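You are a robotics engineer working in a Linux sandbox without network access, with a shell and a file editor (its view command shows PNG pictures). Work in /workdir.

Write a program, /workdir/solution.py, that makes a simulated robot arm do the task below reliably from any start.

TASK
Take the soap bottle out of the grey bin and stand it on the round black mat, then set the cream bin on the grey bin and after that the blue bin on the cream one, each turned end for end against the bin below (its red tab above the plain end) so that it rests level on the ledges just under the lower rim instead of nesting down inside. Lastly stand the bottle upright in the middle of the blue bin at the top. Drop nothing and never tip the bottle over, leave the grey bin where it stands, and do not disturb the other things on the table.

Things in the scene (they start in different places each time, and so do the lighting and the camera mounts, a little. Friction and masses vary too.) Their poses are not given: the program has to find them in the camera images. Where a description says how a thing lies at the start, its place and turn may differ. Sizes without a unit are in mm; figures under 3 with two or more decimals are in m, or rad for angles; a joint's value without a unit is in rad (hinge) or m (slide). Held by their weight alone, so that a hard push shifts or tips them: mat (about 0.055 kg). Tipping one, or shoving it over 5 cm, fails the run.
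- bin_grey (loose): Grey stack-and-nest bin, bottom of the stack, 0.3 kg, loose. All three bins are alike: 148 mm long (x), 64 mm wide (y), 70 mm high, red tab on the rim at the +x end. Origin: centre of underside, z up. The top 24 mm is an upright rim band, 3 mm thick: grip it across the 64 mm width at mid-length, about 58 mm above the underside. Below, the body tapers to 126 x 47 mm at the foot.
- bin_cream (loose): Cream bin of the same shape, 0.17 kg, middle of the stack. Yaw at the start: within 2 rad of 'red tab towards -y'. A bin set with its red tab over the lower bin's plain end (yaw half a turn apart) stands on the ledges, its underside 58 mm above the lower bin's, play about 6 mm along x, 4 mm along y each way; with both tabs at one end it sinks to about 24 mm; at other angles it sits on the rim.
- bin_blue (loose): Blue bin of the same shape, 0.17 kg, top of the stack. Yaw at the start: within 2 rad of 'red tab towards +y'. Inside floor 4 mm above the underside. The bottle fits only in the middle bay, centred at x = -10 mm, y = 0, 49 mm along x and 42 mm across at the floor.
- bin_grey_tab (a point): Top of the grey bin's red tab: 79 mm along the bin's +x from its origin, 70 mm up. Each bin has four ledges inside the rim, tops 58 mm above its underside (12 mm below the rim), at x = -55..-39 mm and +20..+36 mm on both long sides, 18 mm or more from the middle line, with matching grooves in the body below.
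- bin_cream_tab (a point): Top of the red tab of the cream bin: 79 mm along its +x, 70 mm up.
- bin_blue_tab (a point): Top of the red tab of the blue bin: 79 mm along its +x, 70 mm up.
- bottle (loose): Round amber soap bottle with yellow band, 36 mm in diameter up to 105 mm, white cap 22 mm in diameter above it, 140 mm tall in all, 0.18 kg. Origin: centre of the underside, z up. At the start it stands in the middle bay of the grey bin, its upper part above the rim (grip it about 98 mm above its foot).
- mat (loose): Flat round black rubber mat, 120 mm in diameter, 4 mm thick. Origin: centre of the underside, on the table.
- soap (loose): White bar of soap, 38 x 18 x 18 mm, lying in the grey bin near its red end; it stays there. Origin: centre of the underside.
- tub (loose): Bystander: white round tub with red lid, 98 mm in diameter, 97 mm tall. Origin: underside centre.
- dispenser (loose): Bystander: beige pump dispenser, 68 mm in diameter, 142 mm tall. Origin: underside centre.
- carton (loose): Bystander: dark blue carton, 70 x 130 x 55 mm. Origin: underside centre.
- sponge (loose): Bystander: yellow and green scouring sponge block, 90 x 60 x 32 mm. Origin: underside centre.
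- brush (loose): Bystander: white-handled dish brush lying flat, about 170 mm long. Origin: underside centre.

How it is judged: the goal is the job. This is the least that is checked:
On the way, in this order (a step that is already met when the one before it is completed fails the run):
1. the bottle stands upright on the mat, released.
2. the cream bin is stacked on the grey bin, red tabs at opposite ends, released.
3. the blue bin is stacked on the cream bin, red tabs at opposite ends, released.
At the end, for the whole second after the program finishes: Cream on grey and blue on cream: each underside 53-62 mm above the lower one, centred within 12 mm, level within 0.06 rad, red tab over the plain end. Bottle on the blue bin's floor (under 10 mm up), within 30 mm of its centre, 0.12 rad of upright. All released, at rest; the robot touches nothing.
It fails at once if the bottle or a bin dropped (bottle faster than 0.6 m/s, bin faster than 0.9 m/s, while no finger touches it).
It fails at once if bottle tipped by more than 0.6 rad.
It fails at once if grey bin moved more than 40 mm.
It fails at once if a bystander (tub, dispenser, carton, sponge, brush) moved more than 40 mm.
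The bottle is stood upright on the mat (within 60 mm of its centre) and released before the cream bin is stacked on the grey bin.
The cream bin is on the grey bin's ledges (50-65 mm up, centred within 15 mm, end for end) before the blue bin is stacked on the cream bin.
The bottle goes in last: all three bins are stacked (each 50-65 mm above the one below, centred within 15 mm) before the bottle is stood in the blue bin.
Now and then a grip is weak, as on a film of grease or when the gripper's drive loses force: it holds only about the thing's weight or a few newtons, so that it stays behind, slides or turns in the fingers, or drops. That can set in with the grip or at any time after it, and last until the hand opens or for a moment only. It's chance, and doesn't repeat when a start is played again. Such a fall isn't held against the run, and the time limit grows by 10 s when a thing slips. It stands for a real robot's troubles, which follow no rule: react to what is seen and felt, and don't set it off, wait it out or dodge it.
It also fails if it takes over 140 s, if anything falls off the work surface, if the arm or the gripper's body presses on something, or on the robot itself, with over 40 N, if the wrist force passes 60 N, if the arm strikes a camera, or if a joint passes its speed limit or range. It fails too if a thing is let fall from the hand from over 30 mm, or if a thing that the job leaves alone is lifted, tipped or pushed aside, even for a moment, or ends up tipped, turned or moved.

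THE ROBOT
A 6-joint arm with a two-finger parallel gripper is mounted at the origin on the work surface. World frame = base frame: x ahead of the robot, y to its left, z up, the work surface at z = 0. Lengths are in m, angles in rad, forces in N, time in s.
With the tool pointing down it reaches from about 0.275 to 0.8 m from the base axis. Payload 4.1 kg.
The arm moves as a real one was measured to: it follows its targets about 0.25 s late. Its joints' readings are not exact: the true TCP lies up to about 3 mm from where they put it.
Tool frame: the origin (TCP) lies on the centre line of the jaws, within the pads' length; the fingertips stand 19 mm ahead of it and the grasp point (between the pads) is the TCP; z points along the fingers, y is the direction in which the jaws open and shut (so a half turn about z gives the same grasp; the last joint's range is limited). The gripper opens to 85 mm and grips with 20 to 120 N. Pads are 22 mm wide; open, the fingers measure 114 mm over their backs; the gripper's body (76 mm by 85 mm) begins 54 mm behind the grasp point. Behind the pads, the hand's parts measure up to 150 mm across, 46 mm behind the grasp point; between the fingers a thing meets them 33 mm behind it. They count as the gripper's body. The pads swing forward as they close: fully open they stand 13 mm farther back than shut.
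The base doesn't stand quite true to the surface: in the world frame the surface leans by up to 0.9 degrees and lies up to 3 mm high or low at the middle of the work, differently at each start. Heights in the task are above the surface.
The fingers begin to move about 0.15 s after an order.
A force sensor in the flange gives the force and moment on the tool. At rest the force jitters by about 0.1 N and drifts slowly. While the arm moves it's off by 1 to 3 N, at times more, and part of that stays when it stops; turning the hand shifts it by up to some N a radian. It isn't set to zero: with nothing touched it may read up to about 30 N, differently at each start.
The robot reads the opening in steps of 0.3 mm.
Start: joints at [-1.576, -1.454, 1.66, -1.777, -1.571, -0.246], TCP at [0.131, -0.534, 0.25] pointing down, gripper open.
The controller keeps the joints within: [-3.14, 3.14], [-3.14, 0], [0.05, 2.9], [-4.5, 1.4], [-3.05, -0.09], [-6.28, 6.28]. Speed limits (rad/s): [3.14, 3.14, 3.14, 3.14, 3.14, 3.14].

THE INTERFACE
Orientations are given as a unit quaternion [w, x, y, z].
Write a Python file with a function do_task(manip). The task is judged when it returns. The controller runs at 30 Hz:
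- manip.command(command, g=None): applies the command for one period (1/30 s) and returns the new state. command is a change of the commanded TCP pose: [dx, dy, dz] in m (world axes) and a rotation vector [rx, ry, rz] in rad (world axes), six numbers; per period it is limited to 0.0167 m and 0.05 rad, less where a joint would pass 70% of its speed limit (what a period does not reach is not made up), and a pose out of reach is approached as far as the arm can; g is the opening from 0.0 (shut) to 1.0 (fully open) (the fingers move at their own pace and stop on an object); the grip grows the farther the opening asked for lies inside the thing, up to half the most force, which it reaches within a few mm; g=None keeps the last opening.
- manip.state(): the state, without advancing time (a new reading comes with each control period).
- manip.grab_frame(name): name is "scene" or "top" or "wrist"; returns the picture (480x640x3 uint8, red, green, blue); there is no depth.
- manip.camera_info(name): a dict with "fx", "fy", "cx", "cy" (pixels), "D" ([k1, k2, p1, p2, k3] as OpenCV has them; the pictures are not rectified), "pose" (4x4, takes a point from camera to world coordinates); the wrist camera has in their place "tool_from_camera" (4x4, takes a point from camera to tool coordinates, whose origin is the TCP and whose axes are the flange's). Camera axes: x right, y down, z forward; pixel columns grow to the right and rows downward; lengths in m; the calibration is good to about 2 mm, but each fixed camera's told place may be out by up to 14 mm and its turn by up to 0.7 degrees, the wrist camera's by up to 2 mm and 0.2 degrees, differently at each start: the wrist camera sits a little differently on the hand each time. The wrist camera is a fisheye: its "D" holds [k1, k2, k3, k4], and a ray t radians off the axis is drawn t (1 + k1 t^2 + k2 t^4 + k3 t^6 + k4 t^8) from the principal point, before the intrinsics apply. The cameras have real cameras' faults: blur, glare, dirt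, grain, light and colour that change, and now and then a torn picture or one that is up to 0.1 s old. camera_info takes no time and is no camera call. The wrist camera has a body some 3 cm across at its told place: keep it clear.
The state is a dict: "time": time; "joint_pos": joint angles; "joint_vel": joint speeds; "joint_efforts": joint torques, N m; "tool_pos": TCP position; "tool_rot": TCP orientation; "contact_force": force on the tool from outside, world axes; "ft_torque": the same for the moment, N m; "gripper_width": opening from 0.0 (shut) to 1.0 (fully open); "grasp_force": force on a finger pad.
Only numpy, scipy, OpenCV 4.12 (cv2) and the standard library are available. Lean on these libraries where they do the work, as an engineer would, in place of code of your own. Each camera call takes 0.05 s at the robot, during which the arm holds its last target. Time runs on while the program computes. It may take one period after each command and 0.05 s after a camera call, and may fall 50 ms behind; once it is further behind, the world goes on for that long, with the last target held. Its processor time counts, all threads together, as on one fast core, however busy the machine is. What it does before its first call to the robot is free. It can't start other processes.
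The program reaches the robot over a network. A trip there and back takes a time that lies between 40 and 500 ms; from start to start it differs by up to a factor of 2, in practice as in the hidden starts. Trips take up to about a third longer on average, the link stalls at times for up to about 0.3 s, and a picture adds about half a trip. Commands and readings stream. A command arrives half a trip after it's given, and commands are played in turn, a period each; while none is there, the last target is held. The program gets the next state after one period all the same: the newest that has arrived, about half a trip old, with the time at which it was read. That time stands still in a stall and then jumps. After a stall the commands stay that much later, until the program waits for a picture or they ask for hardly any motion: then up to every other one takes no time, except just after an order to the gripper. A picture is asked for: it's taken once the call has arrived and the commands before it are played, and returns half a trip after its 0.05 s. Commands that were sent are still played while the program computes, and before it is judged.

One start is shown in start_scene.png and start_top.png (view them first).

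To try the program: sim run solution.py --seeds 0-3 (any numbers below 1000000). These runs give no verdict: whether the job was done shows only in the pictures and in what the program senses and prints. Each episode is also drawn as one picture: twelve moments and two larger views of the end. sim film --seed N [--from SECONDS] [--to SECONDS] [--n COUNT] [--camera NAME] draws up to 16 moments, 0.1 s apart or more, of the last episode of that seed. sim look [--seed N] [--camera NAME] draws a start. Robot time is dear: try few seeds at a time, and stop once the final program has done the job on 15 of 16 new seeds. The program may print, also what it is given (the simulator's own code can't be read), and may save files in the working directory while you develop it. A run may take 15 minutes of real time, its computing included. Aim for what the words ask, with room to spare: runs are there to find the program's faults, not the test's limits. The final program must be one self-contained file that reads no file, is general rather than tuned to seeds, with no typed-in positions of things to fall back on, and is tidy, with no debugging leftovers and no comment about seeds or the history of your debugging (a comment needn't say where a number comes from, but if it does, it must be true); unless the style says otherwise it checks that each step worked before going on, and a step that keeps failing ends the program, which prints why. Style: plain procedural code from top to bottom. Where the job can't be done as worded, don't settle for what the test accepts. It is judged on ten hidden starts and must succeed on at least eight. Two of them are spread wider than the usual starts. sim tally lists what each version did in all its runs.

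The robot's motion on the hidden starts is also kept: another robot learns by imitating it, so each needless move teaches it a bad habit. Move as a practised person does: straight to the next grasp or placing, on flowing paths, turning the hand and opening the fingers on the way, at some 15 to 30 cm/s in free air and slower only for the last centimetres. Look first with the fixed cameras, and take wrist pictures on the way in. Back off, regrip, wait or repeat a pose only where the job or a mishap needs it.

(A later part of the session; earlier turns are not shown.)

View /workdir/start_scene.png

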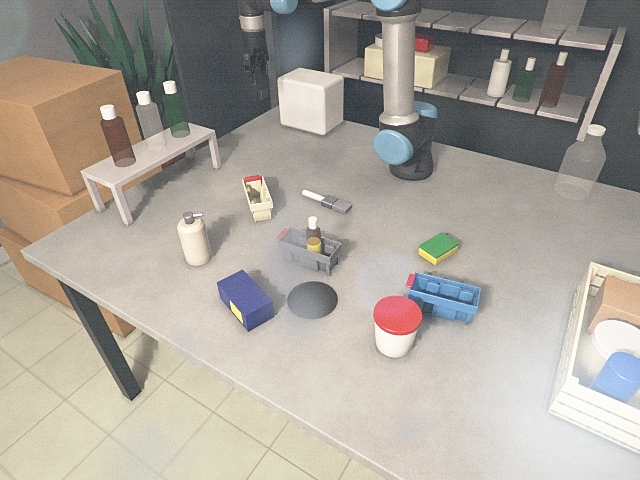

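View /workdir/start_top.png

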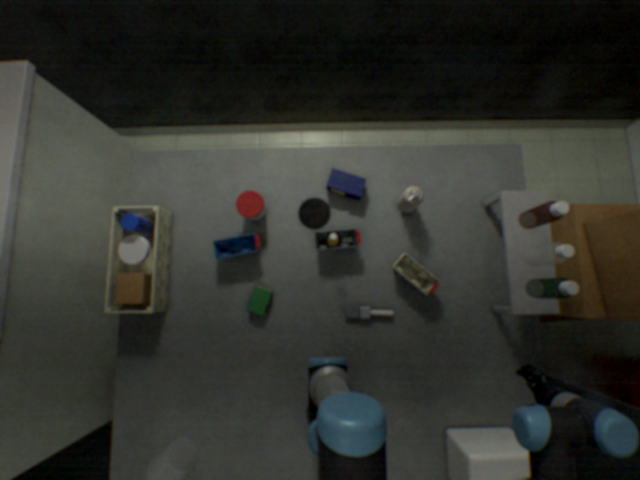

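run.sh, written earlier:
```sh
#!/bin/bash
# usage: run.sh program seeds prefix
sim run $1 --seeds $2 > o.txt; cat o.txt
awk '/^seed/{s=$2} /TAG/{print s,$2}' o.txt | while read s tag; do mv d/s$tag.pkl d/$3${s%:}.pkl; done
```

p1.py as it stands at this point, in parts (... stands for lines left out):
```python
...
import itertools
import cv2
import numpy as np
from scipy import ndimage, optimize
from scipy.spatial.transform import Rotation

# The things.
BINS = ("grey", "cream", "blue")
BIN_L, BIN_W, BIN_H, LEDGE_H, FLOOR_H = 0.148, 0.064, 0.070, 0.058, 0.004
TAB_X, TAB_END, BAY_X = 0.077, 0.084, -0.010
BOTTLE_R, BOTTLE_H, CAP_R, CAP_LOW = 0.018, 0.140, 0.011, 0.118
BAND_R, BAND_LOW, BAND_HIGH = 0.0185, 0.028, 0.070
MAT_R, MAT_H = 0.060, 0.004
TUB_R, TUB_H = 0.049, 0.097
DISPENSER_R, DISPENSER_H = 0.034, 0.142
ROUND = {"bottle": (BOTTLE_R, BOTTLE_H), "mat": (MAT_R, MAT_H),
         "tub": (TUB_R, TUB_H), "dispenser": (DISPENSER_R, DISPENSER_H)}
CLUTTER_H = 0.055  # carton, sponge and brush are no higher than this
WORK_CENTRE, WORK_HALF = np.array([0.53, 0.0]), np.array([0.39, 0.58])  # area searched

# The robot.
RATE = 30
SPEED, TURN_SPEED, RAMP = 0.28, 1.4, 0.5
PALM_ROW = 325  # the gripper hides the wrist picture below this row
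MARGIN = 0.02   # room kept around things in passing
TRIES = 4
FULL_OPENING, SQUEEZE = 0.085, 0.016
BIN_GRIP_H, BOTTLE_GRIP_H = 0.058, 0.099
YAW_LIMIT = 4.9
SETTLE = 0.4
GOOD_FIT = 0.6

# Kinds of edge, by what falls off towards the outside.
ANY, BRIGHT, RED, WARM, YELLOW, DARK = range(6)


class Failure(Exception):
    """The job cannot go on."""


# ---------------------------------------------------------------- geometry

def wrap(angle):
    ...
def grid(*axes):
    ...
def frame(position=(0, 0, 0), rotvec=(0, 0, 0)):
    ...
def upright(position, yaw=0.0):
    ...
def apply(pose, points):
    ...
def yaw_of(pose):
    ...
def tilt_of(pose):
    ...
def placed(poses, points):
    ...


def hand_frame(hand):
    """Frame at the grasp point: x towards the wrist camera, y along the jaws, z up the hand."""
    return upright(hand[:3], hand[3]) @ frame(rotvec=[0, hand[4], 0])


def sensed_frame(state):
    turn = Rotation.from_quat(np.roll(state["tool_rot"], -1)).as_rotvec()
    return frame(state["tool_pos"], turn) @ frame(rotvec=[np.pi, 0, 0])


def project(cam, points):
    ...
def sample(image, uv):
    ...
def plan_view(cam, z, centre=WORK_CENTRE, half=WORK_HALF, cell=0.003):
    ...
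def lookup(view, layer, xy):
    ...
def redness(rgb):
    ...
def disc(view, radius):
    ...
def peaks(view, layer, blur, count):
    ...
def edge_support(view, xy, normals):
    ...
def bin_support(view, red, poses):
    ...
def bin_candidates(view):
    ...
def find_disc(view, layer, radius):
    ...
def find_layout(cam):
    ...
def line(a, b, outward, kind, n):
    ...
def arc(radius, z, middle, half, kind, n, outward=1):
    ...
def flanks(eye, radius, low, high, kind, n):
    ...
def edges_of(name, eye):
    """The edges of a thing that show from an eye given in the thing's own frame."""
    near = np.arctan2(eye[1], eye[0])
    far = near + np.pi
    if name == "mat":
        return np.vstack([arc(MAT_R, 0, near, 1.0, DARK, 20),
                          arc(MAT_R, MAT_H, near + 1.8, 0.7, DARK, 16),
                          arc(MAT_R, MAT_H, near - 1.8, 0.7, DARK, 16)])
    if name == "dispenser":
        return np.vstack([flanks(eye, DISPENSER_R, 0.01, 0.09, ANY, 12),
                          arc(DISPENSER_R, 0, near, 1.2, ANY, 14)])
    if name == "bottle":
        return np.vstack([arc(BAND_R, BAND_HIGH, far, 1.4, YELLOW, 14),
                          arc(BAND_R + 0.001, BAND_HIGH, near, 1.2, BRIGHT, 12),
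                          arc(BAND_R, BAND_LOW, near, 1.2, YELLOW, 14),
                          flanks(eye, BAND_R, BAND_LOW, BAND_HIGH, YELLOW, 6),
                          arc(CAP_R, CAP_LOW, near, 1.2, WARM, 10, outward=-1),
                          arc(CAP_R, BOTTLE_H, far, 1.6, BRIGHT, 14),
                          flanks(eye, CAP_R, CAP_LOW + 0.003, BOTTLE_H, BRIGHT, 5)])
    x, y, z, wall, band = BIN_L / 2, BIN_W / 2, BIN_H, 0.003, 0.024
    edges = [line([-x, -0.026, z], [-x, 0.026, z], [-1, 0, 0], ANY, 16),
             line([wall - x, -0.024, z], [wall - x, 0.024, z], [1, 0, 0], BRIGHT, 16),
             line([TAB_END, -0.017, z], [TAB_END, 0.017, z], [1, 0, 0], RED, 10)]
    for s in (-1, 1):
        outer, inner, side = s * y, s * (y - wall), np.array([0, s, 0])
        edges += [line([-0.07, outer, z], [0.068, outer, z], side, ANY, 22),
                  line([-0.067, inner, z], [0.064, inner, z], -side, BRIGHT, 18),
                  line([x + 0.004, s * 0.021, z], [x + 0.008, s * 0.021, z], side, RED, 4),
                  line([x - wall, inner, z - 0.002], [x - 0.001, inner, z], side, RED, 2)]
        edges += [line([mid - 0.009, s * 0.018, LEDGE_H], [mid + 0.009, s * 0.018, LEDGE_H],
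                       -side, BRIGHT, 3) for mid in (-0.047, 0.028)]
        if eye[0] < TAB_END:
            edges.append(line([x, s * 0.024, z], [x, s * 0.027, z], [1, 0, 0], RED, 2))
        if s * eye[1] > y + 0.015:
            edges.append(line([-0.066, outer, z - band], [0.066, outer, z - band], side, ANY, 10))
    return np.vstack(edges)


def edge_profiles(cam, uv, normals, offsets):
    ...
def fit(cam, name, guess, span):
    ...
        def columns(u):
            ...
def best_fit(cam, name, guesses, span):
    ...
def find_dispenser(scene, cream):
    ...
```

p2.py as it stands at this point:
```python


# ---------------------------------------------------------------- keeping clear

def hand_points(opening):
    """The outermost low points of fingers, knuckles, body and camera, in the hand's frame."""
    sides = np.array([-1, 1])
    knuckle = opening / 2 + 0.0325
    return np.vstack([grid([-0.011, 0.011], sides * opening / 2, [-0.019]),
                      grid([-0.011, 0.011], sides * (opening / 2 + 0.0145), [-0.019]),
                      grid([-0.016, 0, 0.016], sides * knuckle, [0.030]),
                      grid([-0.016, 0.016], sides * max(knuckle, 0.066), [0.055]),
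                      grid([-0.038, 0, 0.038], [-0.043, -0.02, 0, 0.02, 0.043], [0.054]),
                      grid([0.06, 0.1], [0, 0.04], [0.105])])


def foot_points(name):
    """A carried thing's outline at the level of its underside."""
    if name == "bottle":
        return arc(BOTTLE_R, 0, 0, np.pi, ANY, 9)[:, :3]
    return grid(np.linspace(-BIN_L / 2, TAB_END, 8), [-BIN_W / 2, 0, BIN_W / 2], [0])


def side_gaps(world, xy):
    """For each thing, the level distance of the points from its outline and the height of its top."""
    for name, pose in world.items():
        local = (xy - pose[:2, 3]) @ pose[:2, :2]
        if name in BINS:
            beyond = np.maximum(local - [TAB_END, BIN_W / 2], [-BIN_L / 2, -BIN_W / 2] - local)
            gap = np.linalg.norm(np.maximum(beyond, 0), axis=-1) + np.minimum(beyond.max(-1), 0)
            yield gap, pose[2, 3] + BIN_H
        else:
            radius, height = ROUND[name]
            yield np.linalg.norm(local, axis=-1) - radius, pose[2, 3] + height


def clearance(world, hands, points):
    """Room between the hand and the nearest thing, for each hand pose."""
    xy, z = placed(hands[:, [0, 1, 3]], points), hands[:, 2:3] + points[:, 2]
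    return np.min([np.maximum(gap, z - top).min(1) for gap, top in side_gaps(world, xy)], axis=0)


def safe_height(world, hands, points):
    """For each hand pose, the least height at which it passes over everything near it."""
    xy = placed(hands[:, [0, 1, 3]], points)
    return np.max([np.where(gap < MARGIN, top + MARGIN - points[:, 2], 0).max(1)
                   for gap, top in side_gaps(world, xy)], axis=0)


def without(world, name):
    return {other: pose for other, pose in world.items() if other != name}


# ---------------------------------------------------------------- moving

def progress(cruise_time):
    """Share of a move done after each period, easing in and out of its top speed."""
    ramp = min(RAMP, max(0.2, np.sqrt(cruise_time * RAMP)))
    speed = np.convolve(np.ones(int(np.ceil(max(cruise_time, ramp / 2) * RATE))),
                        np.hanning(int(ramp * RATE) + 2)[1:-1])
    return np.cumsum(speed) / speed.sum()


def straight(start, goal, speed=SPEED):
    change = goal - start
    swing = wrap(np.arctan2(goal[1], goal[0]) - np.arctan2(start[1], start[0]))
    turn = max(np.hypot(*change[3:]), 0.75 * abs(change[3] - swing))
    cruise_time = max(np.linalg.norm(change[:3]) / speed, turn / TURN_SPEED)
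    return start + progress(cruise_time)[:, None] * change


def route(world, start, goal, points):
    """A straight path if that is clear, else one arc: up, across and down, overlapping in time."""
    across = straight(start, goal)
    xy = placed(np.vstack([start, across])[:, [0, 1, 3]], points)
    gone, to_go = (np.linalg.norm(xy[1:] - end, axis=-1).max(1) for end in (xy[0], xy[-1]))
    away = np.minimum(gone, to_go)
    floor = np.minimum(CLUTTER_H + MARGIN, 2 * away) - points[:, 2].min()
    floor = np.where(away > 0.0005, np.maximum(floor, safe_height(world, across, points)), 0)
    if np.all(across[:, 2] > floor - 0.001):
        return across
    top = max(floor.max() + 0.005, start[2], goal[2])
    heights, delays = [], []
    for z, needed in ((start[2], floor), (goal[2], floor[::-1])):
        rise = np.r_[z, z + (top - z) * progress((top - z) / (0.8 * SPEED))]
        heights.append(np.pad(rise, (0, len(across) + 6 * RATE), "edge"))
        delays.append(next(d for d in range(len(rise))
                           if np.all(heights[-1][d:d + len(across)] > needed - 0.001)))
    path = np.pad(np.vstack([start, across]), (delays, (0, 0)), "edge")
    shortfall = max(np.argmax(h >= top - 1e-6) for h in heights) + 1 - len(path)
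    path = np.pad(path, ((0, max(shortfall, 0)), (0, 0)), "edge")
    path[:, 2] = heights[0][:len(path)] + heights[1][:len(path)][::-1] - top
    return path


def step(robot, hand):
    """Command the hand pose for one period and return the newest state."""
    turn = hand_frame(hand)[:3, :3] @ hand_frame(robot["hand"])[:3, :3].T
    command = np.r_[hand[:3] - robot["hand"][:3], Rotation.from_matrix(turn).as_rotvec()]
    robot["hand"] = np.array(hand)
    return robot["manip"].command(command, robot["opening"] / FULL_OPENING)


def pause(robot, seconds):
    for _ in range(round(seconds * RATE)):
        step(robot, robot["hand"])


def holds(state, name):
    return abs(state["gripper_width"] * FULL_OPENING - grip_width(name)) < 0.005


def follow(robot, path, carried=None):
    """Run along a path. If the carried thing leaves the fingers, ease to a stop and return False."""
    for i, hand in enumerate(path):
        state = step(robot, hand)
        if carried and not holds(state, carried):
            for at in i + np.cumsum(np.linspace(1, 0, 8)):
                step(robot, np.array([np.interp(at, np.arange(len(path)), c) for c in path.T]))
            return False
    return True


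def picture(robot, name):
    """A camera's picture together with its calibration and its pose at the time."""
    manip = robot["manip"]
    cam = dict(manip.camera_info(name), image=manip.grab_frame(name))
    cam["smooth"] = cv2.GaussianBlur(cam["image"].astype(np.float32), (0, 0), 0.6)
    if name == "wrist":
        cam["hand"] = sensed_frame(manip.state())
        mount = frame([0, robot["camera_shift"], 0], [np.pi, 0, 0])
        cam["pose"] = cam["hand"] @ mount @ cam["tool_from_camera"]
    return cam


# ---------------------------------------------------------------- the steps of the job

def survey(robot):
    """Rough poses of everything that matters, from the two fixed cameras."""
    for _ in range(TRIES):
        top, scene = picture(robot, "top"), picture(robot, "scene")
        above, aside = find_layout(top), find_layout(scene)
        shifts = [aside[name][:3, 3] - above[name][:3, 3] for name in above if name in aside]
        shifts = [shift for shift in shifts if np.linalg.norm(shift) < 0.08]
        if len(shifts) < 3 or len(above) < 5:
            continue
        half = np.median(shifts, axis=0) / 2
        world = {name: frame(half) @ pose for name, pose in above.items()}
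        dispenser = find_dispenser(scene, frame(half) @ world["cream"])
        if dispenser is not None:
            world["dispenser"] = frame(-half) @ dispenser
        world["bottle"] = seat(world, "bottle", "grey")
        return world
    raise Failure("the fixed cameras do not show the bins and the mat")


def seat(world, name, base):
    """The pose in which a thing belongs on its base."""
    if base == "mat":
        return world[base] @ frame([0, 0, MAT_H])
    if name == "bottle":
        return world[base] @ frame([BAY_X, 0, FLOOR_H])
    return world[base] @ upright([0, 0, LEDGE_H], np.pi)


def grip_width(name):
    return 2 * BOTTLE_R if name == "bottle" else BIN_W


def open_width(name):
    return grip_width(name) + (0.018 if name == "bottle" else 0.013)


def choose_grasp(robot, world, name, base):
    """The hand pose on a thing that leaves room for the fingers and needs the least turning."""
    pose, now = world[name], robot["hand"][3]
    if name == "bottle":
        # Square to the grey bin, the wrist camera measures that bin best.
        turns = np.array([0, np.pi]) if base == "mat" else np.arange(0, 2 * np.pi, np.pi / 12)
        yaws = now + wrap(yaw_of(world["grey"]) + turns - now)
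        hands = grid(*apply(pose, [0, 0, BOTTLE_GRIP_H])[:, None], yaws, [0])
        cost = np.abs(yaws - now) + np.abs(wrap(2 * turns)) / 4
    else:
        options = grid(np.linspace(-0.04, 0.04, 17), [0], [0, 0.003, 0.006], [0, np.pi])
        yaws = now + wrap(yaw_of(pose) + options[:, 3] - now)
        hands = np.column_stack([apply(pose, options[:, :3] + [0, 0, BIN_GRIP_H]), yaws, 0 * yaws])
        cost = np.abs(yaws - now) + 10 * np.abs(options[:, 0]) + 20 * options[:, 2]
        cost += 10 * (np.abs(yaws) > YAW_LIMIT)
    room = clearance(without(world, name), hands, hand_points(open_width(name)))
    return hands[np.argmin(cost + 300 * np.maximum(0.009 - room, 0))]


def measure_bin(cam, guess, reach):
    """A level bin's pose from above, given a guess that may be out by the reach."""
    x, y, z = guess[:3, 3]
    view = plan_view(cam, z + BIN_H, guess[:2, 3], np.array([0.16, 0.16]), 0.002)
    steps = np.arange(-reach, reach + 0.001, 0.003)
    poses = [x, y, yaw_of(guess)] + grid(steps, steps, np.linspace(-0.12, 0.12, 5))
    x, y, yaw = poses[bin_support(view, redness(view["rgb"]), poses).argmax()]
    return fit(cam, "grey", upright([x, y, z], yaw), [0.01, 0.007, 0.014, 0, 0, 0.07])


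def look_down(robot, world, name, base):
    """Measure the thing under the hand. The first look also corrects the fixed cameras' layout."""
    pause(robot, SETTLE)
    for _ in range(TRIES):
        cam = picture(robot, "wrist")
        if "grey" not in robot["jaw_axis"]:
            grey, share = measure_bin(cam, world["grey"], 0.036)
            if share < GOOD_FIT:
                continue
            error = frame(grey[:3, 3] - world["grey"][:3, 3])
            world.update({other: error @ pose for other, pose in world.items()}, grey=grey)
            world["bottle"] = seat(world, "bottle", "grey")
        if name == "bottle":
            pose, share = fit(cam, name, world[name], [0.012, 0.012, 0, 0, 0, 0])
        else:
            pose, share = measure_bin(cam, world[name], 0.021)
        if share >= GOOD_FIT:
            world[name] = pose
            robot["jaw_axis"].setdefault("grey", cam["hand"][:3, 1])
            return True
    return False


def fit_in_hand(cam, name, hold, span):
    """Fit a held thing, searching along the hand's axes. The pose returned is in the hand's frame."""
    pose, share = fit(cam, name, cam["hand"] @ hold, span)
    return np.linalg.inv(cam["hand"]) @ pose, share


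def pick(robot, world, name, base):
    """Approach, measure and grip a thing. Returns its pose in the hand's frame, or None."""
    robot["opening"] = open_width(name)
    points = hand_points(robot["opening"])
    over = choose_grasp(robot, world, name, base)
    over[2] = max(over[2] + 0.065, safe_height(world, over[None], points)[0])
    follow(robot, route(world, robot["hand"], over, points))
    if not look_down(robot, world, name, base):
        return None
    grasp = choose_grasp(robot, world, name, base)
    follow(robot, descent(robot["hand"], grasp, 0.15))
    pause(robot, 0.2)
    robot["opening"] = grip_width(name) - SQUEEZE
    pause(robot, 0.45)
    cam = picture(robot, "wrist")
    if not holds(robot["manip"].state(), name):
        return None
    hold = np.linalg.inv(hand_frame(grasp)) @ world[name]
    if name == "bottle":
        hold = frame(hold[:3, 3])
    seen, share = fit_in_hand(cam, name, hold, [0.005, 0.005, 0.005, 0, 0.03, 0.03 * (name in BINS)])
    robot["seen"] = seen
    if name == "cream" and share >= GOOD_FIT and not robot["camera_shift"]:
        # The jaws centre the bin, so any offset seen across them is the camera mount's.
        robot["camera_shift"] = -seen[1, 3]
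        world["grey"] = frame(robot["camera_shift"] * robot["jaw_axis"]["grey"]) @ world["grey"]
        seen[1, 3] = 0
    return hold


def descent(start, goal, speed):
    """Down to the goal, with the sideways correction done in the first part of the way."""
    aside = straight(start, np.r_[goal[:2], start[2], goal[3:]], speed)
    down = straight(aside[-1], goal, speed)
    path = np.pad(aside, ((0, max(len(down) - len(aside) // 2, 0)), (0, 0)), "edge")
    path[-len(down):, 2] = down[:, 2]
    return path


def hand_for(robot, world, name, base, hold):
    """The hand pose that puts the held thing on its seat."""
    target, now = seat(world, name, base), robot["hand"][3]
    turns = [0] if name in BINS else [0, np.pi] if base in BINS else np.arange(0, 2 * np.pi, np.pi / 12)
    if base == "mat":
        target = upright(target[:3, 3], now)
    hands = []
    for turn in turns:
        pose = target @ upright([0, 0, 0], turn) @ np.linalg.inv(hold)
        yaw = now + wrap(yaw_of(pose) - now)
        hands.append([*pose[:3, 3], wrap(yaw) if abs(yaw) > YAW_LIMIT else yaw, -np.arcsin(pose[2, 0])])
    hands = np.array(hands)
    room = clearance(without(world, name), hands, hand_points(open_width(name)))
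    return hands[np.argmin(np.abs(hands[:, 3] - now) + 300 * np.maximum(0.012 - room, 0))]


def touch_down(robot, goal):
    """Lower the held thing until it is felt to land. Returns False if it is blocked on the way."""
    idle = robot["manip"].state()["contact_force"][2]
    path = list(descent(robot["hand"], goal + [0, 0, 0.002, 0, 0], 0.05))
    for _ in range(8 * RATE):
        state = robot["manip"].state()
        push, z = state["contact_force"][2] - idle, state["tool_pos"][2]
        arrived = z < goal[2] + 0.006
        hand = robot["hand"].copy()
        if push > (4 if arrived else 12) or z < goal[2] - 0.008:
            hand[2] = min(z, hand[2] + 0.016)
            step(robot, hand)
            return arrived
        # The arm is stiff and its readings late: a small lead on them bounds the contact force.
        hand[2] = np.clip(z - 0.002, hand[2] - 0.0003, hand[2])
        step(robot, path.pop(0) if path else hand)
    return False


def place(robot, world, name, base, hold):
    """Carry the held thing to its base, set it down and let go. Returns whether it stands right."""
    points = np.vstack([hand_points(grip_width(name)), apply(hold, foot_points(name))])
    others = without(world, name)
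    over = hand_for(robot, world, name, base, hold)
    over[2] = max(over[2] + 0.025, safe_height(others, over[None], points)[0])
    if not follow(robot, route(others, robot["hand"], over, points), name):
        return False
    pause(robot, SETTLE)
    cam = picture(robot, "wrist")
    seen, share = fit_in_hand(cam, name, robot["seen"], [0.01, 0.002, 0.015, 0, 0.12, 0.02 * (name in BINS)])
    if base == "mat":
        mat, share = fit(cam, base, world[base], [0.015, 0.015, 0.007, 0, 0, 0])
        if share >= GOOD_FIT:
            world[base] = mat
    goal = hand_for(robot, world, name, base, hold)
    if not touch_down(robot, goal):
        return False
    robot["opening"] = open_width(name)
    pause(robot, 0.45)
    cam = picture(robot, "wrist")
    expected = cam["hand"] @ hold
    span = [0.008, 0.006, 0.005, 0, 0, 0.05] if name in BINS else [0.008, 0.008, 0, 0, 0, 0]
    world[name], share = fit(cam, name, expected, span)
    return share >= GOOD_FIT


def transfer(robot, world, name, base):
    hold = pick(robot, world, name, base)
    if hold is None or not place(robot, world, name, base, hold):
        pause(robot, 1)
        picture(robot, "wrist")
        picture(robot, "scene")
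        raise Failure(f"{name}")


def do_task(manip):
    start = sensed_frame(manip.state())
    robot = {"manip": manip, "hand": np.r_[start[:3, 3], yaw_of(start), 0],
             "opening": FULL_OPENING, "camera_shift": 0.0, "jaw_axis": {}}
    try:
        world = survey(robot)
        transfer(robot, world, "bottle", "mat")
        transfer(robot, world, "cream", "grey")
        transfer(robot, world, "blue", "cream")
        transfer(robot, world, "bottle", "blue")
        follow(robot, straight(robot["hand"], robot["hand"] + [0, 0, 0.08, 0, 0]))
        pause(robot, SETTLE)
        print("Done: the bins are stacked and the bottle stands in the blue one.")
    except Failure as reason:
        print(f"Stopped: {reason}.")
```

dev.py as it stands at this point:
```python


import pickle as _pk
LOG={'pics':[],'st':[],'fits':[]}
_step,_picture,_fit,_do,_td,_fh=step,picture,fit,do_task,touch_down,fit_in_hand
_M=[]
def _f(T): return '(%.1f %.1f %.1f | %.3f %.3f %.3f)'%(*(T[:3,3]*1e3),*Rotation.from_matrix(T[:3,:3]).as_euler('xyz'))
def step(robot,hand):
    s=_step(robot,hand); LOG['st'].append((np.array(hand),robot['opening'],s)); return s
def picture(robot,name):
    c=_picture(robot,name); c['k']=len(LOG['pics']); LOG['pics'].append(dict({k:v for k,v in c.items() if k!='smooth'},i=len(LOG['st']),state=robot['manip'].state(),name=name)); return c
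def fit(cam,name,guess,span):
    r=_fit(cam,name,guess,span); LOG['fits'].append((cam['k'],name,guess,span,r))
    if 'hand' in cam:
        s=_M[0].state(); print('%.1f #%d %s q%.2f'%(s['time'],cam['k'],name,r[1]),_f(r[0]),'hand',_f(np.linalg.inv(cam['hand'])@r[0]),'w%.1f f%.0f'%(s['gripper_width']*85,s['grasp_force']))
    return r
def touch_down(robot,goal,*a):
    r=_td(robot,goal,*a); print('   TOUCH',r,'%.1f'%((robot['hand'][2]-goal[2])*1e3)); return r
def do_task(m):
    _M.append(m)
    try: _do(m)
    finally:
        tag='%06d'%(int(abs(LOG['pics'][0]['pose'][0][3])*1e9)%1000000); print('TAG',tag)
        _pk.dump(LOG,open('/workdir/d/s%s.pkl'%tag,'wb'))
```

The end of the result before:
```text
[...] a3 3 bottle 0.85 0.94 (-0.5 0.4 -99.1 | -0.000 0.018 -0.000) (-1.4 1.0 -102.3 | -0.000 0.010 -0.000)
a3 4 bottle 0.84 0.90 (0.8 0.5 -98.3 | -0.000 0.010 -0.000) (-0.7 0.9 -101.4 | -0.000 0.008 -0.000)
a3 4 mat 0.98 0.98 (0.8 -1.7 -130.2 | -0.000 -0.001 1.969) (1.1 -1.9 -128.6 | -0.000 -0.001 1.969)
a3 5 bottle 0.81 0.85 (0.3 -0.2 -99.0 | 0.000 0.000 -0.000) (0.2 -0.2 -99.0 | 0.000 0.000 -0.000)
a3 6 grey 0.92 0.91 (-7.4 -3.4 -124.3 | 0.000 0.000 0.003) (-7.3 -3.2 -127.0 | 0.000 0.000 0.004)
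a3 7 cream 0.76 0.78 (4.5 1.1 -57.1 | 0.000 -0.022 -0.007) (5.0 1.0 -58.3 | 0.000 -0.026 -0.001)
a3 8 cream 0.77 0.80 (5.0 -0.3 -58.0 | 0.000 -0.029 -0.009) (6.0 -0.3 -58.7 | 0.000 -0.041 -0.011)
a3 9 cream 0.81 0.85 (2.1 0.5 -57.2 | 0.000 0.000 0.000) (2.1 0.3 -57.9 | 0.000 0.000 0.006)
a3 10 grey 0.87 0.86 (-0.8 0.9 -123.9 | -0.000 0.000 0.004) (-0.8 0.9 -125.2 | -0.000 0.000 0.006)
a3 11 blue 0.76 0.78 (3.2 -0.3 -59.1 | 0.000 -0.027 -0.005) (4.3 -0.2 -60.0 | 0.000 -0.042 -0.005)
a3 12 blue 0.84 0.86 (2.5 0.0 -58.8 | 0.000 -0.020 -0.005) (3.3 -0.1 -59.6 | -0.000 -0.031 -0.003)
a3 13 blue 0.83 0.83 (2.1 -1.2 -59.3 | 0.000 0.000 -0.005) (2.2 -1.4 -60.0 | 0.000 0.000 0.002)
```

```bash
cd /workdir; python3 - <<'E'
s=open('p1.py').read()
s=s.replace("0.011, 0.118","0.011, 0.116").replace("0.0185, 0.028, 0.070","0.0185, 0.026, 0.068")
s=s.replace("""        return np.vstack([arc(MAT_R, 0, near, 1.0, DARK, 20),
                          arc(MAT_R, MAT_H, near + 1.8, 0.7, DARK, 16),
                          arc(MAT_R, MAT_H, near - 1.8, 0.7, DARK, 16)])""","""        radius = MAT_R - 0.0008  # its edge shows a little inside the stated size
        return np.vstack([arc(radius, 0, near, 1.0, DARK, 20),
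                          arc(radius, MAT_H, near + 1.8, 0.7, DARK, 16),
                          arc(radius, MAT_H, near - 1.8, 0.7, DARK, 16)])""")
a=s.index("# The robot.");b=s.index("# Kinds of edge")
s=s[:a]+'''# The robot.
RATE = 30
SPEED, TURN_SPEED, RAMP = 0.28, 1.4, 0.55
YAW_LIMIT = 4.9  # keeps the last joint within its range
FULL_OPENING = 0.085
SQUEEZE = 0.02  # how far inside a thing the fingers are sent
BIN_GRIP_H, BOTTLE_GRIP_H = 0.058, 0.099
MARGIN = 0.02  # room kept around things in passing
PALM_ROW = 325  # the gripper hides the wrist picture below this row
GOOD_FIT = 0.6  # share of a thing's edges that must show
TRIES = 4

'''+s[b:]
open('p1.py','w').write(s)

s=open('p2.py').read()
a=s.index("def holds(");b=s.index("def picture(")
s=s[:a]+'''def settle(robot):
    """Let the lagging arm arrive, so that a picture and the pose read with it belong together."""
    marks = grid([-0.07, 0.07], [0], [0])
    wanted = apply(hand_frame(robot["hand"]), marks)
    for _ in range(2 * RATE):
        pose = sensed_frame(step(robot, robot["hand"]))
        if np.linalg.norm(apply(pose, marks) - wanted, axis=1).max() < 0.003:
            return
    robot["hand"] = hand_pose(pose, robot["hand"][3])  # the arm stopped short of its target


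def gripping(robot):
    """Whether something keeps the fingers from closing as far as they were sent."""
    return robot["manip"].state()["gripper_width"] * FULL_OPENING > robot["opening"] + 0.002


def follow(robot, path):
    for hand in path:
        step(robot, hand)


def reach(robot, world, goal, opening):
    """Move the empty hand, setting the fingers on the way once they are clear of the last thing."""
    path = route(world, robot["hand"], goal, hand_points(max(opening, robot["opening"])))
    travelled = np.linalg.norm(path[:, :2] - path[0, :2], axis=1)
    clear = np.argmax(travelled >= min(0.02, travelled[-1] / 2))
    follow(robot, path[:clear])
    robot["opening"] = opening
    follow(robot, path[clear:])


def carry(robot, path):
    """Follow a path with a thing in the hand, easing to a stop if it is lost."""
    for i, hand in enumerate(path):
        step(robot, hand)
        if not gripping(robot):
            robot["lost_at"] = robot["manip"].state()["tool_pos"][:2]
            at = i + np.cumsum(np.linspace(1, 0, 8))
            follow(robot, np.column_stack([np.interp(at, np.arange(len(path)), c) for c in path.T]))
            raise Mishap("it slipped out of the fingers")


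'''+s[b:]
a=s.index("def measure_bin(")
s=s[:a]+'''def choose_placing(robot, world, name, base, hold):
    """The hand pose that puts the held thing on its seat, turning as little as there is room for."""
    target, now = seat(world, name, base), robot["hand"][3]
    if name in BINS:
        yaws = [yaw_of(target)]
    elif base in BINS:
        # The jaws centre the bottle, so they go across the bin, where the bay is tight.
        yaws = yaw_of(target) + np.array([0, np.pi])
    else:
        yaws = now + np.arange(0, 2 * np.pi, np.pi / 12)
    hands = np.array([hand_pose(upright(target[:3, 3], yaw) @ np.linalg.inv(hold), now)
                      for yaw in yaws])
    room = clearance(without(world, name), hands, hand_points(open_width(name)))
    return hands[np.argmin(np.abs(hands[:, 3] - now) + 300 * np.maximum(0.012 - room, 0))]


def measure_bin(cam, name, guess, error):
    """A bin's pose from above, given a guess that may be out by the error."""
    if tilt_of(guess) > 0.05:
        return fit(cam, name, guess, [0.012, 0.012, 0.014, 0.1, 0.1, 0.1])
    x, y, z = guess[:3, 3]
    view = plan_view(cam, z + BIN_H, guess[:2, 3], np.array([0.16, 0.16]), 0.002)
    steps = np.arange(-error, error + 0.001, 0.003)
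    poses = [x, y, yaw_of(guess)] + grid(steps, steps, np.linspace(-0.12, 0.12, 5))
    x, y, yaw = poses[bin_support(view, redness(view["rgb"]), poses).argmax()]
    return fit(cam, name, upright([x, y, z], yaw), [0.01, 0.007, 0.014, 0, 0, 0.07])


def measure_in_hand(cam, name, hold, enough):
    """Pose in the hand's frame of the thing between the fingers, which may have slid or turned."""
    yaw = 0.04 if name in BINS else 0
    span = [0.012, 0.005, 0.012, 0, 0.12, yaw]
    pose, share = fit(cam, name, cam["hand"] @ hold, span)
    if share < enough:
        guesses = [cam["hand"] @ frame([0, 0, drop], [0, pitch, 0]) @ hold
                   for drop, pitch in grid([-0.006, -0.026], np.linspace(-0.6, 0.6, 7))]
        pose, share = max((pose, share), best_fit(cam, name, guesses, span), key=lambda f: f[1])
    seen = np.linalg.inv(cam["hand"]) @ pose
    if tilt_of(seen) < (0.07 if name in BINS else 0.025):  # too little to tell from level
        level = cam["hand"] @ upright(seen[:3, 3], yaw_of(seen))
        pose = fit(cam, name, level, [0.007, 0.002, 0.005, 0, 0, yaw / 2])[0]
    return np.linalg.inv(cam["hand"]) @ pose, share


def look_in_hand(robot, name, hold):
    """Picture and pose in the hand's frame of the thing between the fingers."""
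    for _ in range(2):
        cam = picture(robot, "wrist")
        if robot["opening"] < grip_width(name) and not gripping(robot):
            raise Mishap("the fingers are empty")
        seen, share = measure_in_hand(cam, name, hold, max(robot["last_share"] - 0.12, GOOD_FIT))
        if share >= GOOD_FIT - 0.1:
            robot["last_share"] = share
            return cam, seen
    raise Mishap("it does not show between the fingers")


def look_down(robot, world, name):
    """Measure the thing under the hand. The first look also corrects the fixed cameras' layout."""
    settle(robot)
    for attempt in range(3):
        cam, enough = picture(robot, "wrist"), GOOD_FIT - 0.04 * attempt
        if robot["first_jaw_axis"] is None:
            grey, share = measure_bin(cam, "grey", world["grey"], 0.036)
            if share < enough:
                continue
            error = frame(grey[:3, 3] - world["grey"][:3, 3])
            world.update({other: error @ pose for other, pose in world.items()}, grey=grey)
            world["bottle"] = seat(world, "bottle", "grey")
            robot["first_jaw_axis"] = cam["hand"][:3, 1]
        if name == "bottle":
            pose, share = fit(cam, name, world[name], [0.012, 0.012, 0, 0, 0, 0])
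        else:
            pose, share = measure_bin(cam, name, world[name], 0.024)
        if share >= enough:
            world[name] = pose
            return
    raise Mishap("it does not show under the hand")


def pick(robot, world, name, base, measured):
    """Go to a thing, measuring it on the way in if need be, and grip it. Returns its pose in the hand."""
    grasp = choose_grasp(robot, world, name, base)
    if measured:
        reach(robot, world, grasp, open_width(name))
    else:
        height = safe_height(world, grasp[None], hand_points(FULL_OPENING))[0]
        reach(robot, world, at_height(grasp, max(height, grasp[2] + 0.065)), open_width(name))
        look_down(robot, world, name)
        grasp = choose_grasp(robot, world, name, base)
        follow(robot, descent(robot["hand"], grasp, 0.15))
    pause(robot, 0.3)
    robot["opening"], robot["last_share"] = grip_width(name) - SQUEEZE, 0
    pause(robot, 0.5)
    hold = np.linalg.inv(hand_frame(grasp)) @ world[name]
    _, hold = look_in_hand(robot, name, hold if name in BINS else frame(hold[:3, 3]))
    if name in BINS and not robot["camera_shift"]:
        # The jaws centre a bin, so an offset seen across them is that of the camera's mount.
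        robot["camera_shift"] = np.clip(-hold[1, 3], -0.003, 0.003)
        hold[1, 3] = 0
        world["grey"] = frame(robot["camera_shift"] * robot["first_jaw_axis"]) @ world["grey"]
    return hold


def bring_over(robot, world, name, base, hold):
    """Carry the held thing to just above its seat."""
    others = without(world, name)
    foot = apply(hold, foot_points(name)) - [0, 0, 0.01]  # it may slide a little in the fingers
    points = np.vstack([hand_points(grip_width(name)), foot])
    goal = choose_placing(robot, world, name, base, hold)
    height = max(goal[2] + 0.025, safe_height(others, goal[None], points)[0])
    carry(robot, route(others, robot["hand"], at_height(goal, height), points))
    robot["lost_at"] = goal[:2]


def touch_down(robot, goal):
    """Lower the held thing until it is felt to land. Returns False if it is blocked on the way."""
    manip, start = robot["manip"], robot["hand"]
    idle = manip.state()["contact_force"][2]
    firm, light = robot["opening"], manip.state()["gripper_width"] * FULL_OPENING - LIGHT
    path = list(descent(start, at_height(goal, goal[2] + 0.002), 0.1))
    for _ in range(8 * RATE):
        state, hand = manip.state(), robot["hand"]
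        push, z = state["contact_force"][2] - idle, state["tool_pos"][2]
        if z < goal[2] + 0.006 and push > 4 or z < goal[2] - 0.007:
            step(robot, at_height(hand, z))
            return True
        if push > 12 or robot["opening"] == firm and not gripping(robot):
            break
        if hand[2] < goal[2] + 0.02:
            robot["opening"] = light  # landing early, the thing then yields in the fingers
        # The arm is stiff and its readings late: a small lead on them bounds the contact force.
        creep = at_height(hand, np.clip(z - 0.0025, hand[2] - 0.0003, hand[2]))
        step(robot, path.pop(0) if path else creep)
    robot["opening"] = firm
    follow(robot, straight(robot["hand"], at_height(robot["hand"], start[2])))
    return False


def place(robot, world, name, base, hold):
    """Carry the held thing to its base, set it down, let go and check how it stands."""
    bring_over(robot, world, name, base, hold)
    for _ in range(TRIES):
        if base == "mat":
            settle(robot)
        else:
            pause(robot, 0.2)
        cam, seen = look_in_hand(robot, name, hold)
        if base == "mat":
            mat, share = fit(cam, base, world[base], [0.018, 0.018, 0.008, 0, 0, 0])
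            if share >= GOOD_FIT:
                world[base] = mat
        slip = np.abs(apply(seen, foot_points(name)) - apply(hold, foot_points(name))).max()
        hold = seen
        if slip > 0.015:
            bring_over(robot, world, name, base, hold)
        if touch_down(robot, choose_placing(robot, world, name, base, hold)):
            break
    else:
        raise Failure(f"something keeps the {name} from going down onto the {base}")
    robot["opening"] = open_width(name)
    pause(robot, 0.5)
    cam, seen = look_in_hand(robot, name, hold)
    world[name] = cam["hand"] @ seen
    error = np.linalg.inv(seat(world, name, base)) @ world[name]
    if np.hypot(*error[:2, 3]) > 0.01 or abs(error[2, 3]) > 0.007 or tilt_of(error) > 0.07:
        raise Mishap("it does not stand as it should")


def search(robot, world, name):
    """Look down from above the place where a thing got away, and find it again."""
    hand = robot["hand"]
    over = np.r_[robot["lost_at"], hand[2], hand[3], 0]
    over[2] = max(0.21, safe_height(world, over[None], hand_points(FULL_OPENING))[0] + 0.04)
    reach(robot, world, over, FULL_OPENING)
    settle(robot)
    table = world["grey"][2, 3]
    for _ in range(TRIES):
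        cam = picture(robot, "wrist")
        guesses = []
        for z in table + LEDGE_H * np.arange(3):
            view = plan_view(cam, z + BIN_H, over[:2], np.array([0.25, 0.25]))
            if name == "bottle":
                rgb = view["rgb"]
                yellow = rgb[..., :2].min(-1) - rgb[..., 2]
                guesses += [upright([x, y, z + FLOOR_H]) for x, y in peaks(view, yellow, 0.01, 3)]
            else:
                sign = 1 if name == "cream" else -1
                guesses += [upright([x, y, z], yaw) for _, (x, y, yaw), (r, _, b)
                            in bin_candidates(view)[:4] if sign * (r - b) > 0.06 * b]
        span = [0.02, 0.02, 0.008, 0, 0, 0] if name == "bottle" else [0.02, 0.015, 0.03, 0.2, 0.2, 0.1]
        pose, share = best_fit(cam, name, guesses, span)
        if share >= GOOD_FIT:
            world[name] = pose if tilt_of(pose) > 0.07 else upright(pose[:3, 3], yaw_of(pose))
            return
    picture(robot, "scene")
    raise Failure(f"the {name} is nowhere to be seen standing upright")


def transfer(robot, world, name, base, measured=False):
    """Move a thing onto its base, starting afresh from wherever a mishap leaves it."""
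    for _ in range(TRIES):
        robot["lost_at"] = world[name][:2, 3]
        try:
            hold = pick(robot, world, name, base, measured)
            place(robot, world, name, base, hold)
            return
        except Mishap as mishap:
            print(f"Moving the {name} onto the {base}: {mishap}.")
        search(robot, world, name)
        measured = False
    raise Failure(f"the {name} did not get onto the {base} in {TRIES} tries")


def do_task(manip):
    robot = {"manip": manip,
             "hand": hand_pose(sensed_frame(manip.state()), 0),  # as last commanded
             "opening": FULL_OPENING,  # as last commanded
             "camera_shift": 0.0,  # error of the wrist camera's mount along the jaws
             "first_jaw_axis": None,  # direction of the jaws when the grey bin was measured
             "last_share": 0.0,  # how well the held thing showed in its last picture
             "lost_at": None}  # where to search after a mishap
    try:
        world = survey(robot)
        transfer(robot, world, "bottle", "mat")
        transfer(robot, world, "cream", "grey")
        transfer(robot, world, "blue", "cream")
        transfer(robot, world, "bottle", "blue", measured=True)
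        follow(robot, straight(robot["hand"], at_height(robot["hand"], robot["hand"][2] + 0.08)))
        settle(robot)
        print("Done: the bins are stacked and the bottle stands in the blue one.")
    except Failure as reason:
        print(f"Stopped: {reason}.")
'''
s=s.replace('''def route(''','''def descent(start, goal, speed):
    """Down to the goal, with the sideways correction done in the first part of the way."""
    aside = straight(start, at_height(goal, start[2]), speed)
    down = straight(aside[-1], goal, speed)
    path = np.pad(aside, ((0, max(len(down) - 7, 0)), (0, 0)), "edge")
    path[-len(down):, 2] = down[:, 2]
    return path


def route(''',1)
s=s.replace("- LIGHT","- 0.0005")
open('p2.py','w').write(s)
s=open('p1.py').read()
s=s.replace('''class Failure(''','''class Mishap(Exception):
    """A step went wrong in a way that another try may mend."""


class Failure(''')
s=s.replace('''def sensed_frame(''','''def hand_pose(pose, near_yaw):
    """The reverse of hand_frame, with the nearest yaw that the last joint allows."""
    yaw = near_yaw + wrap(yaw_of(pose) - near_yaw)
    return np.r_[pose[:3, 3], yaw if abs(yaw) < YAW_LIMIT else wrap(yaw), -np.arcsin(pose[2, 0])]


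def at_height(hand, z):
    return np.r_[hand[:2], z, hand[3:]]


def sensed_frame(''')
open('p1.py','w').write(s)
s=open('dev.py').read()
s=s.replace("fit_in_hand","measure_in_hand")
s=s.replace("    if 'hand' in cam:\n","    if 'hand' in cam and not _Q:\n").replace("_M=[]","_M=[];_Q=[]")
s=s.replace("def touch_down","""def measure_in_hand(cam,name,hold,en):
    _Q.append(1); n=len(LOG['fits']); r=_fh(cam,name,hold,en); _Q.pop(); s=_M[0].state()
    print('%.1f #%d   in hand %s q%.2f n%d'%(s['time'],cam['k'],name,r[1],len(LOG['fits'])-n),_f(r[0]),'world',_f(cam['hand']@r[0]),'w%.1f f%.0f'%(s['gripper_width']*85,s['grasp_force'])); return r
def touch_down""").replace("*1e3)); return r","*1e3),'f%.0f'%_M[0].state()['grasp_force']); return r")
open('dev.py','w').write(s)
E
cat p1.py p2.py dev.py > trial.py; time ./run.sh trial.py 8-11 b
```

```text
seed 8: ran (59.74 s, 3.27 s of it while the program computed)
  peaks (forces smoothed over 0.04 s; joint_speed as a share of its limit): {'wrist_N': 27.67, 'joint_speed': 0.56}
  printed:
    6.2 #2 grey q0.77 (475.6 110.9 -2.7 | 0.000 0.000 0.319) hand (-0.8 -5.7 -170.7 | -0.000 0.000 3.132) w54.1 f0
    6.2 #2 bottle q0.93 (466.9 107.2 1.3 | 0.000 0.000 0.319) hand (8.6 -5.1 -166.7 | -0.000 0.000 3.132) w54.1 f0
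    8.7 #3   in hand bottle q0.93 n2 (0.1 1.4 -97.9 | -0.000 0.000 -0.000) world (467.6 105.9 2.8 | 0.000 0.001 -2.822) w34.1 f59
    12.3 #4   in hand bottle q0.91 n2 (0.5 1.2 -97.7 | -0.000 0.000 -0.000) world (657.3 11.3 31.4 | -0.000 -0.000 -2.822) w34.1 f60
    12.3 #4 mat q0.96 (659.9 11.0 -2.3 | 0.000 0.000 0.000) hand (-1.8 2.3 -131.3 | -0.000 -0.000 2.822) w34.1 f60
       TOUCH True 0.1 f60
    15.7 #5   in hand bottle q0.97 n2 (-0.0 0.5 -97.5 | -0.000 0.000 -0.000) world (660.2 11.8 1.9 | -0.000 -0.000 -2.822) w54.1 f0
    19.4 #6 cream q0.88 (427.3 231.9 -1.6 | 0.000 0.000 0.522) hand (-4.9 6.7 -121.9 | -0.000 -0.000 3.140) w77.1 f0
    22.1 #7   in hand cream q0.70 n2 (0.3 0.4 -68.0 | 0.000 0.000 -3.139) world (427.7 231.5 -11.0 | -0.000 -0.001 0.525) w62.7 f69
    26.1 #8   in hand cream q0.98 n2 (1.2 1.0 -58.9 | 0.000 0.000 3.137) world (475.8 112.7 106.5 | -0.000 -0.000 -2.834) w62.7 f68
       TOUCH True 1.0 f69
    29.7 #9   in hand cream q0.99 n2 (2.1 0.8 -58.9 | 0.000 0.000 -3.140) world (476.4 111.3 56.2 | 0.000 0.000 -2.816) w77.1 f0
    34.1 #10 blue q0.94 (511.7 -413.4 -1.4 | 0.000 0.000 2.744) hand (3.6 5.5 -121.7 | 0.000 0.000 3.133) w77.1 f0
    36.6 #11   in hand blue q0.91 n2 (-0.5 1.3 -60.0 | 0.000 0.000 -3.141) world (512.0 -412.2 -2.8 | 0.001 0.001 2.745) w62.7 f71
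    41.9 #12   in hand blue q0.74 n16 (-4.0 1.2 -59.5 | 0.000 0.000 3.135) world (479.6 112.2 156.6 | 0.000 0.000 0.320) w62.7 f70
       TOUCH True -0.5 f70
    45.9 #13   in hand blue q0.78 n2 (-4.6 1.1 -58.1 | 0.000 0.000 3.136) world (476.9 111.6 115.1 | 0.000 -0.000 0.327) w77.1 f0
    49.7 #14   in hand bottle q0.88 n2 (0.6 0.4 -97.8 | 0.000 0.000 -0.000) world (660.0 11.5 3.6 | 0.000 0.001 -2.822) w33.8 f60
    52.6 #15   in hand bottle q0.82 n2 (0.6 0.3 -97.6 | -0.000 0.000 -0.000) world (468.4 108.0 215.7 | -0.000 -0.000 -2.815) w33.8 f60
       TOUCH True 2.0 f60
    56.7 #16   in hand bottle q0.93 n2 (-1.7 -0.1 -101.2 | 0.000 0.000 -0.000) world (469.5 109.6 117.6 | 0.000 0.000 -2.815) w54.1 f0
    Done: the bins are stacked and the bottle stands in the blue one.
    TAG 602765
seed 9: ran (54.04 s, 2.01 s of it while the program computed)
  peaks (forces smoothed over 0.04 s; joint_speed as a share of its limit): {'wrist_N': 22.09, 'joint_speed': 0.54}
  printed:
    5.3 #2 grey q0.84 (561.4 21.0 -2.3 | 0.000 0.000 -2.482) hand (20.7 4.8 -170.3 | 0.000 0.000 0.001) w54.1 f0
    5.3 #2 bottle q0.86 (570.4 25.9 1.7 | 0.000 0.000 -2.482) hand (10.6 6.5 -166.3 | 0.000 0.000 0.001) w54.1 f0
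    7.6 #3   in hand bottle q0.88 n2 (0.5 -0.2 -98.3 | 0.000 0.000 0.000) world (570.2 25.8 2.8 | 0.001 0.001 -2.482) w33.8 f61
    10.7 #4   in hand bottle q0.93 n2 (1.1 -0.2 -97.1 | -0.000 0.000 0.000) world (566.2 191.6 32.7 | -0.000 -0.001 -2.482) w33.8 f60
    10.7 #4 mat q1.00 (563.6 194.6 -2.8 | 0.000 0.000 0.000) hand (1.3 -4.2 -132.6 | 0.000 -0.001 2.482) w33.8 f60
       TOUCH True 1.9 f61
    13.5 #5   in hand bottle q0.94 n2 (-0.8 0.1 -98.8 | 0.000 0.000 0.000) world (565.2 195.6 1.5 | -0.000 -0.000 -2.482) w54.1 f0
    17.9 #6 cream q0.87 (370.4 -383.5 1.9 | 0.000 0.000 1.085) hand (-3.5 4.4 -118.8 | -0.000 -0.000 3.112) w77.1 f0
    20.2 #7   in hand cream q0.81 n2 (-0.5 0.1 -59.2 | 0.000 0.000 -3.140) world (370.9 -383.5 1.2 | -0.001 0.001 1.086) w62.7 f69
    23.5 #8   in hand cream q0.74 n2 (-0.6 0.1 -59.2 | 0.000 0.000 -3.141) world (560.5 19.1 98.2 | 0.000 0.000 0.661) w62.7 f68
       TOUCH True -0.6 f68
    27.1 #9   in hand cream q0.82 n2 (-0.8 0.4 -59.0 | 0.000 0.000 -3.139) world (561.6 21.0 55.3 | 0.000 0.000 0.662) w77.1 f0
    30.8 #10 blue q0.91 (381.9 415.2 -3.4 | 0.000 0.000 0.002) hand (4.5 -1.1 -124.2 | 0.000 -0.000 -3.120) w77.1 f0
    33.1 #11   in hand blue q0.82 n2 (-0.1 -0.2 -58.4 | 0.000 0.000 -3.137) world (382.3 415.6 -3.3 | 0.001 -0.001 0.006) w62.7 f70
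    37.5 #12   in hand blue q0.78 n2 (0.3 -0.9 -57.1 | 0.000 0.000 3.139) world (561.8 21.4 158.2 | -0.000 -0.000 -2.494) w62.7 f69
       TOUCH True 1.6 f69
    40.6 #13   in hand blue q0.86 n2 (2.1 -1.1 -57.9 | 0.000 0.000 3.140) world (563.2 21.9 114.2 | 0.000 0.000 -2.478) w77.1 f0
    44.1 #14   in hand bottle q0.85 n2 (-0.9 0.3 -100.3 | -0.000 0.000 -0.000) world (564.8 195.3 0.6 | -0.001 -0.001 0.660) w33.8 f60
    47.0 #15   in hand bottle q0.85 n2 (-1.2 0.3 -101.3 | -0.000 0.000 -0.000) world (570.6 28.7 213.3 | 0.000 0.000 0.663) w33.8 f60
       TOUCH True -1.6 f60
    51.2 #16   in hand bottle q0.81 n2 (-2.7 -0.3 -104.0 | 0.000 0.000 -0.000) world (570.2 26.6 113.8 | 0.000 -0.000 0.663) w54.1 f0
    Done: the bins are stacked and the bottle stands in the blue one.
    TAG 268282
seed 10: ran (57.88 s, 1.82 s of it while the program computed)
  peaks (forces smoothed over 0.04 s; joint_speed as a share of its limit): {'wrist_N': 22.7, 'joint_speed': 0.45}
  printed:
    6.4 #2 grey q0.72 (620.1 42.3 -0.7 | 0.000 0.000 -2.785) hand (11.1 9.4 -168.7 | 0.000 0.000 0.028) w54.1 f0
    6.4 #2 bottle q0.91 (629.5 46.9 3.3 | 0.000 0.000 -2.785) hand (0.7 8.2 -164.7 | 0.000 0.000 0.028) w54.1 f0
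    8.9 #3   in hand bottle q0.87 n2 (-0.5 1.6 -99.9 | 0.000 0.000 -0.000) world (630.8 45.6 2.7 | 0.000 0.001 -2.785) w34.4 f40
    12.3 #4   in hand bottle q0.93 n2 (-0.5 2.1 -100.5 | -0.000 0.000 0.000) world (616.8 -117.9 32.5 | -0.000 -0.000 -2.785) w34.4 f39
    12.3 #4 mat q0.98 (615.6 -119.6 -1.8 | 0.000 0.000 0.000) hand (1.2 3.3 -134.8 | -0.000 -0.000 2.785) w34.4 f39
       TOUCH True -0.8 f53
    16.3 #5   in hand bottle q0.93 n2 (-0.6 2.9 -99.8 | -0.000 0.000 0.000) world (615.9 -120.3 2.1 | -0.000 -0.000 -2.785) w54.1 f0
    20.4 #6 cream q0.90 (554.4 244.4 -0.6 | 0.000 0.000 0.819) hand (-0.3 -3.4 -122.9 | -0.000 -0.000 3.108) w77.1 f0
    22.8 #7   in hand cream q0.79 n2 (0.0 2.4 -59.0 | 0.000 0.000 3.141) world (556.5 242.8 -1.1 | -0.001 -0.001 0.819) w62.7 f69
    25.6 #8   in hand cream q0.71 n2 (0.5 -0.5 -58.3 | 0.000 0.000 -3.136) world (618.4 45.8 100.1 | 0.000 0.000 0.365) w62.7 f68
       TOUCH True -1.3 f69
    30.0 #9   in hand cream q0.72 n2 (-0.5 -0.3 -58.3 | 0.000 0.000 -3.139) world (620.3 44.7 55.9 | 0.000 0.000 0.354) w77.1 f0
    33.8 #10 blue q0.97 (533.3 -303.7 -2.8 | 0.000 0.000 -1.552) hand (2.2 0.4 -125.1 | 0.000 0.000 -0.021) w77.1 f0
    36.4 #11   in hand blue q0.91 n2 (0.5 -0.2 -59.1 | 0.000 0.000 0.003) world (533.3 -304.4 -3.4 | 0.001 -0.001 -1.549) w62.7 f69
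    39.9 #12   in hand blue q0.81 n2 (0.7 -0.5 -59.2 | 0.000 0.000 0.009) world (619.7 44.0 156.8 | -0.000 -0.001 -2.779) w62.7 f68
       TOUCH True -0.1 f69
    43.8 #13   in hand blue q0.89 n2 (-0.4 -0.5 -58.8 | 0.000 0.000 0.007) world (621.3 45.0 114.3 | 0.000 0.000 -2.789) w77.1 f0
    47.4 #14   in hand bottle q0.81 n2 (1.0 -1.8 -97.7 | -0.000 0.000 0.000) world (614.6 -118.8 3.7 | 0.000 0.001 -2.785) w34.1 f59
    50.4 #15   in hand bottle q0.75 n2 (0.0 -1.6 -99.2 | 0.000 0.000 -0.000) world (631.4 47.7 213.1 | -0.000 -0.000 -2.789) w34.1 f60
       TOUCH True 0.7 f60
    54.7 #16   in hand bottle q0.90 n2 (-1.9 -1.5 -102.0 | 0.000 0.000 -0.000) world (632.6 49.0 116.3 | -0.000 -0.000 -2.789) w54.1 f0
    Done: the bins are stacked and the bottle stands in the blue one.
    TAG 434751
seed 11: ran (52.3 s, 1.77 s of it while the program computed)
  peaks (forces smoothed over 0.04 s; joint_speed as a share of its limit): {'wrist_N': 18.96, 'joint_speed': 0.55}
  printed:
    5.1 #2 grey q0.77 (545.8 -111.1 -3.9 | 0.000 0.000 2.800) hand (-1.2 4.3 -172.0 | -0.000 0.000 -3.134) w54.1 f0
    5.1 #2 bottle q0.88 (555.6 -116.3 0.1 | 0.000 0.000 2.800) hand (9.8 2.8 -168.0 | -0.000 0.000 -3.134) w54.1 f0
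    7.5 #3   in hand bottle q0.97 n2 (-2.5 0.4 -101.7 | 0.000 0.000 0.000) world (553.8 -115.2 -2.3 | -0.000 -0.001 -0.342) w33.8 f60
    10.5 #4   in hand bottle q0.97 n2 (-1.1 0.3 -99.4 | 0.000 0.000 -0.000) world (588.0 61.7 32.2 | -0.000 0.001 -0.342) w33.8 f60
    10.5 #4 mat q0.98 (586.7 65.0 -5.4 | 0.000 0.000 0.000) hand (-3.5 3.0 -137.0 | -0.000 -0.001 0.342) w33.8 f60
       TOUCH True 0.6 f61
    13.7 #5   in hand bottle q0.97 n2 (-0.7 0.2 -100.7 | -0.000 0.000 -0.000) world (587.0 64.7 -2.0 | -0.000 0.000 -0.342) w54.1 f0
    17.1 #6 cream q0.85 (611.4 235.7 -6.1 | 0.000 0.000 -1.746) hand (-33.6 1.8 -125.2 | -0.000 -0.000 0.047) w77.1 f0
    19.6 #7   in hand cream q0.78 n2 (-39.3 0.9 -58.7 | 0.000 0.000 -0.008) world (612.5 234.9 -6.3 | 0.001 0.000 -1.753) w62.7 f70
    22.9 #8   in hand cream q0.89 n2 (-39.3 -1.3 -58.8 | 0.000 0.000 0.009) world (545.2 -111.3 97.4 | 0.000 0.001 -0.333) w62.7 f69
       TOUCH True -0.7 f70
    26.5 #9   in hand cream q0.98 n2 (-39.1 -0.8 -58.6 | 0.000 0.000 0.009) world (545.7 -111.5 53.6 | -0.000 0.000 -0.342) w77.1 f0
    29.8 #10 blue q0.93 (449.3 -412.8 -4.0 | 0.000 0.000 -1.473) hand (1.0 -2.5 -123.1 | -0.000 -0.000 -0.030) w77.1 f0
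    32.2 #11   in hand blue q0.88 n2 (-0.3 -0.4 -59.1 | 0.000 0.000 0.003) world (449.1 -412.8 -4.6 | 0.001 -0.001 -1.470) w62.7 f70
    35.4 #12   in hand blue q0.91 n2 (-0.6 -0.6 -58.9 | 0.000 0.000 -0.004) world (545.6 -112.3 153.9 | -0.000 -0.000 2.799) w62.7 f69
       TOUCH True -0.4 f70
    38.9 #13   in hand blue q0.95 n2 (0.8 -0.0 -59.7 | 0.000 0.000 -0.006) world (544.2 -111.6 110.4 | -0.000 0.000 2.797) w77.1 f0
    42.4 #14   in hand bottle q0.92 n2 (-5.0 -0.5 -99.8 | -0.000 0.000 -0.000) world (592.3 63.4 -2.3 | -0.000 0.001 2.800) w34.1 f61
    45.2 #15   in hand bottle q0.86 n2 (-5.4 -0.5 -100.6 | -0.000 0.000 -0.000) world (554.0 -114.7 209.5 | -0.000 -0.001 2.797) w34.1 f60
       TOUCH True -0.7 f60
    49.4 #16   in hand bottle q0.97 n2 (-6.3 -0.6 -101.2 | 0.000 0.000 -0.000) world (554.6 -115.2 113.1 | -0.000 0.000 2.797) w54.1 f0
    Done: the bins are stacked and the bottle stands in the blue one.
    TAG 860034
seed 8 drawn, picture: /workdir/pics/film_32_8.png
seed 9 drawn, picture: /workdir/pics/film_32_9.png
seed 10 drawn, picture: /workdir/pics/film_32_10.png
seed 11 drawn, picture: /workdir/pics/film_32_11.png
4 run

real	1m14.112s
user	0m0.048s
sys	0m0.012s
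```

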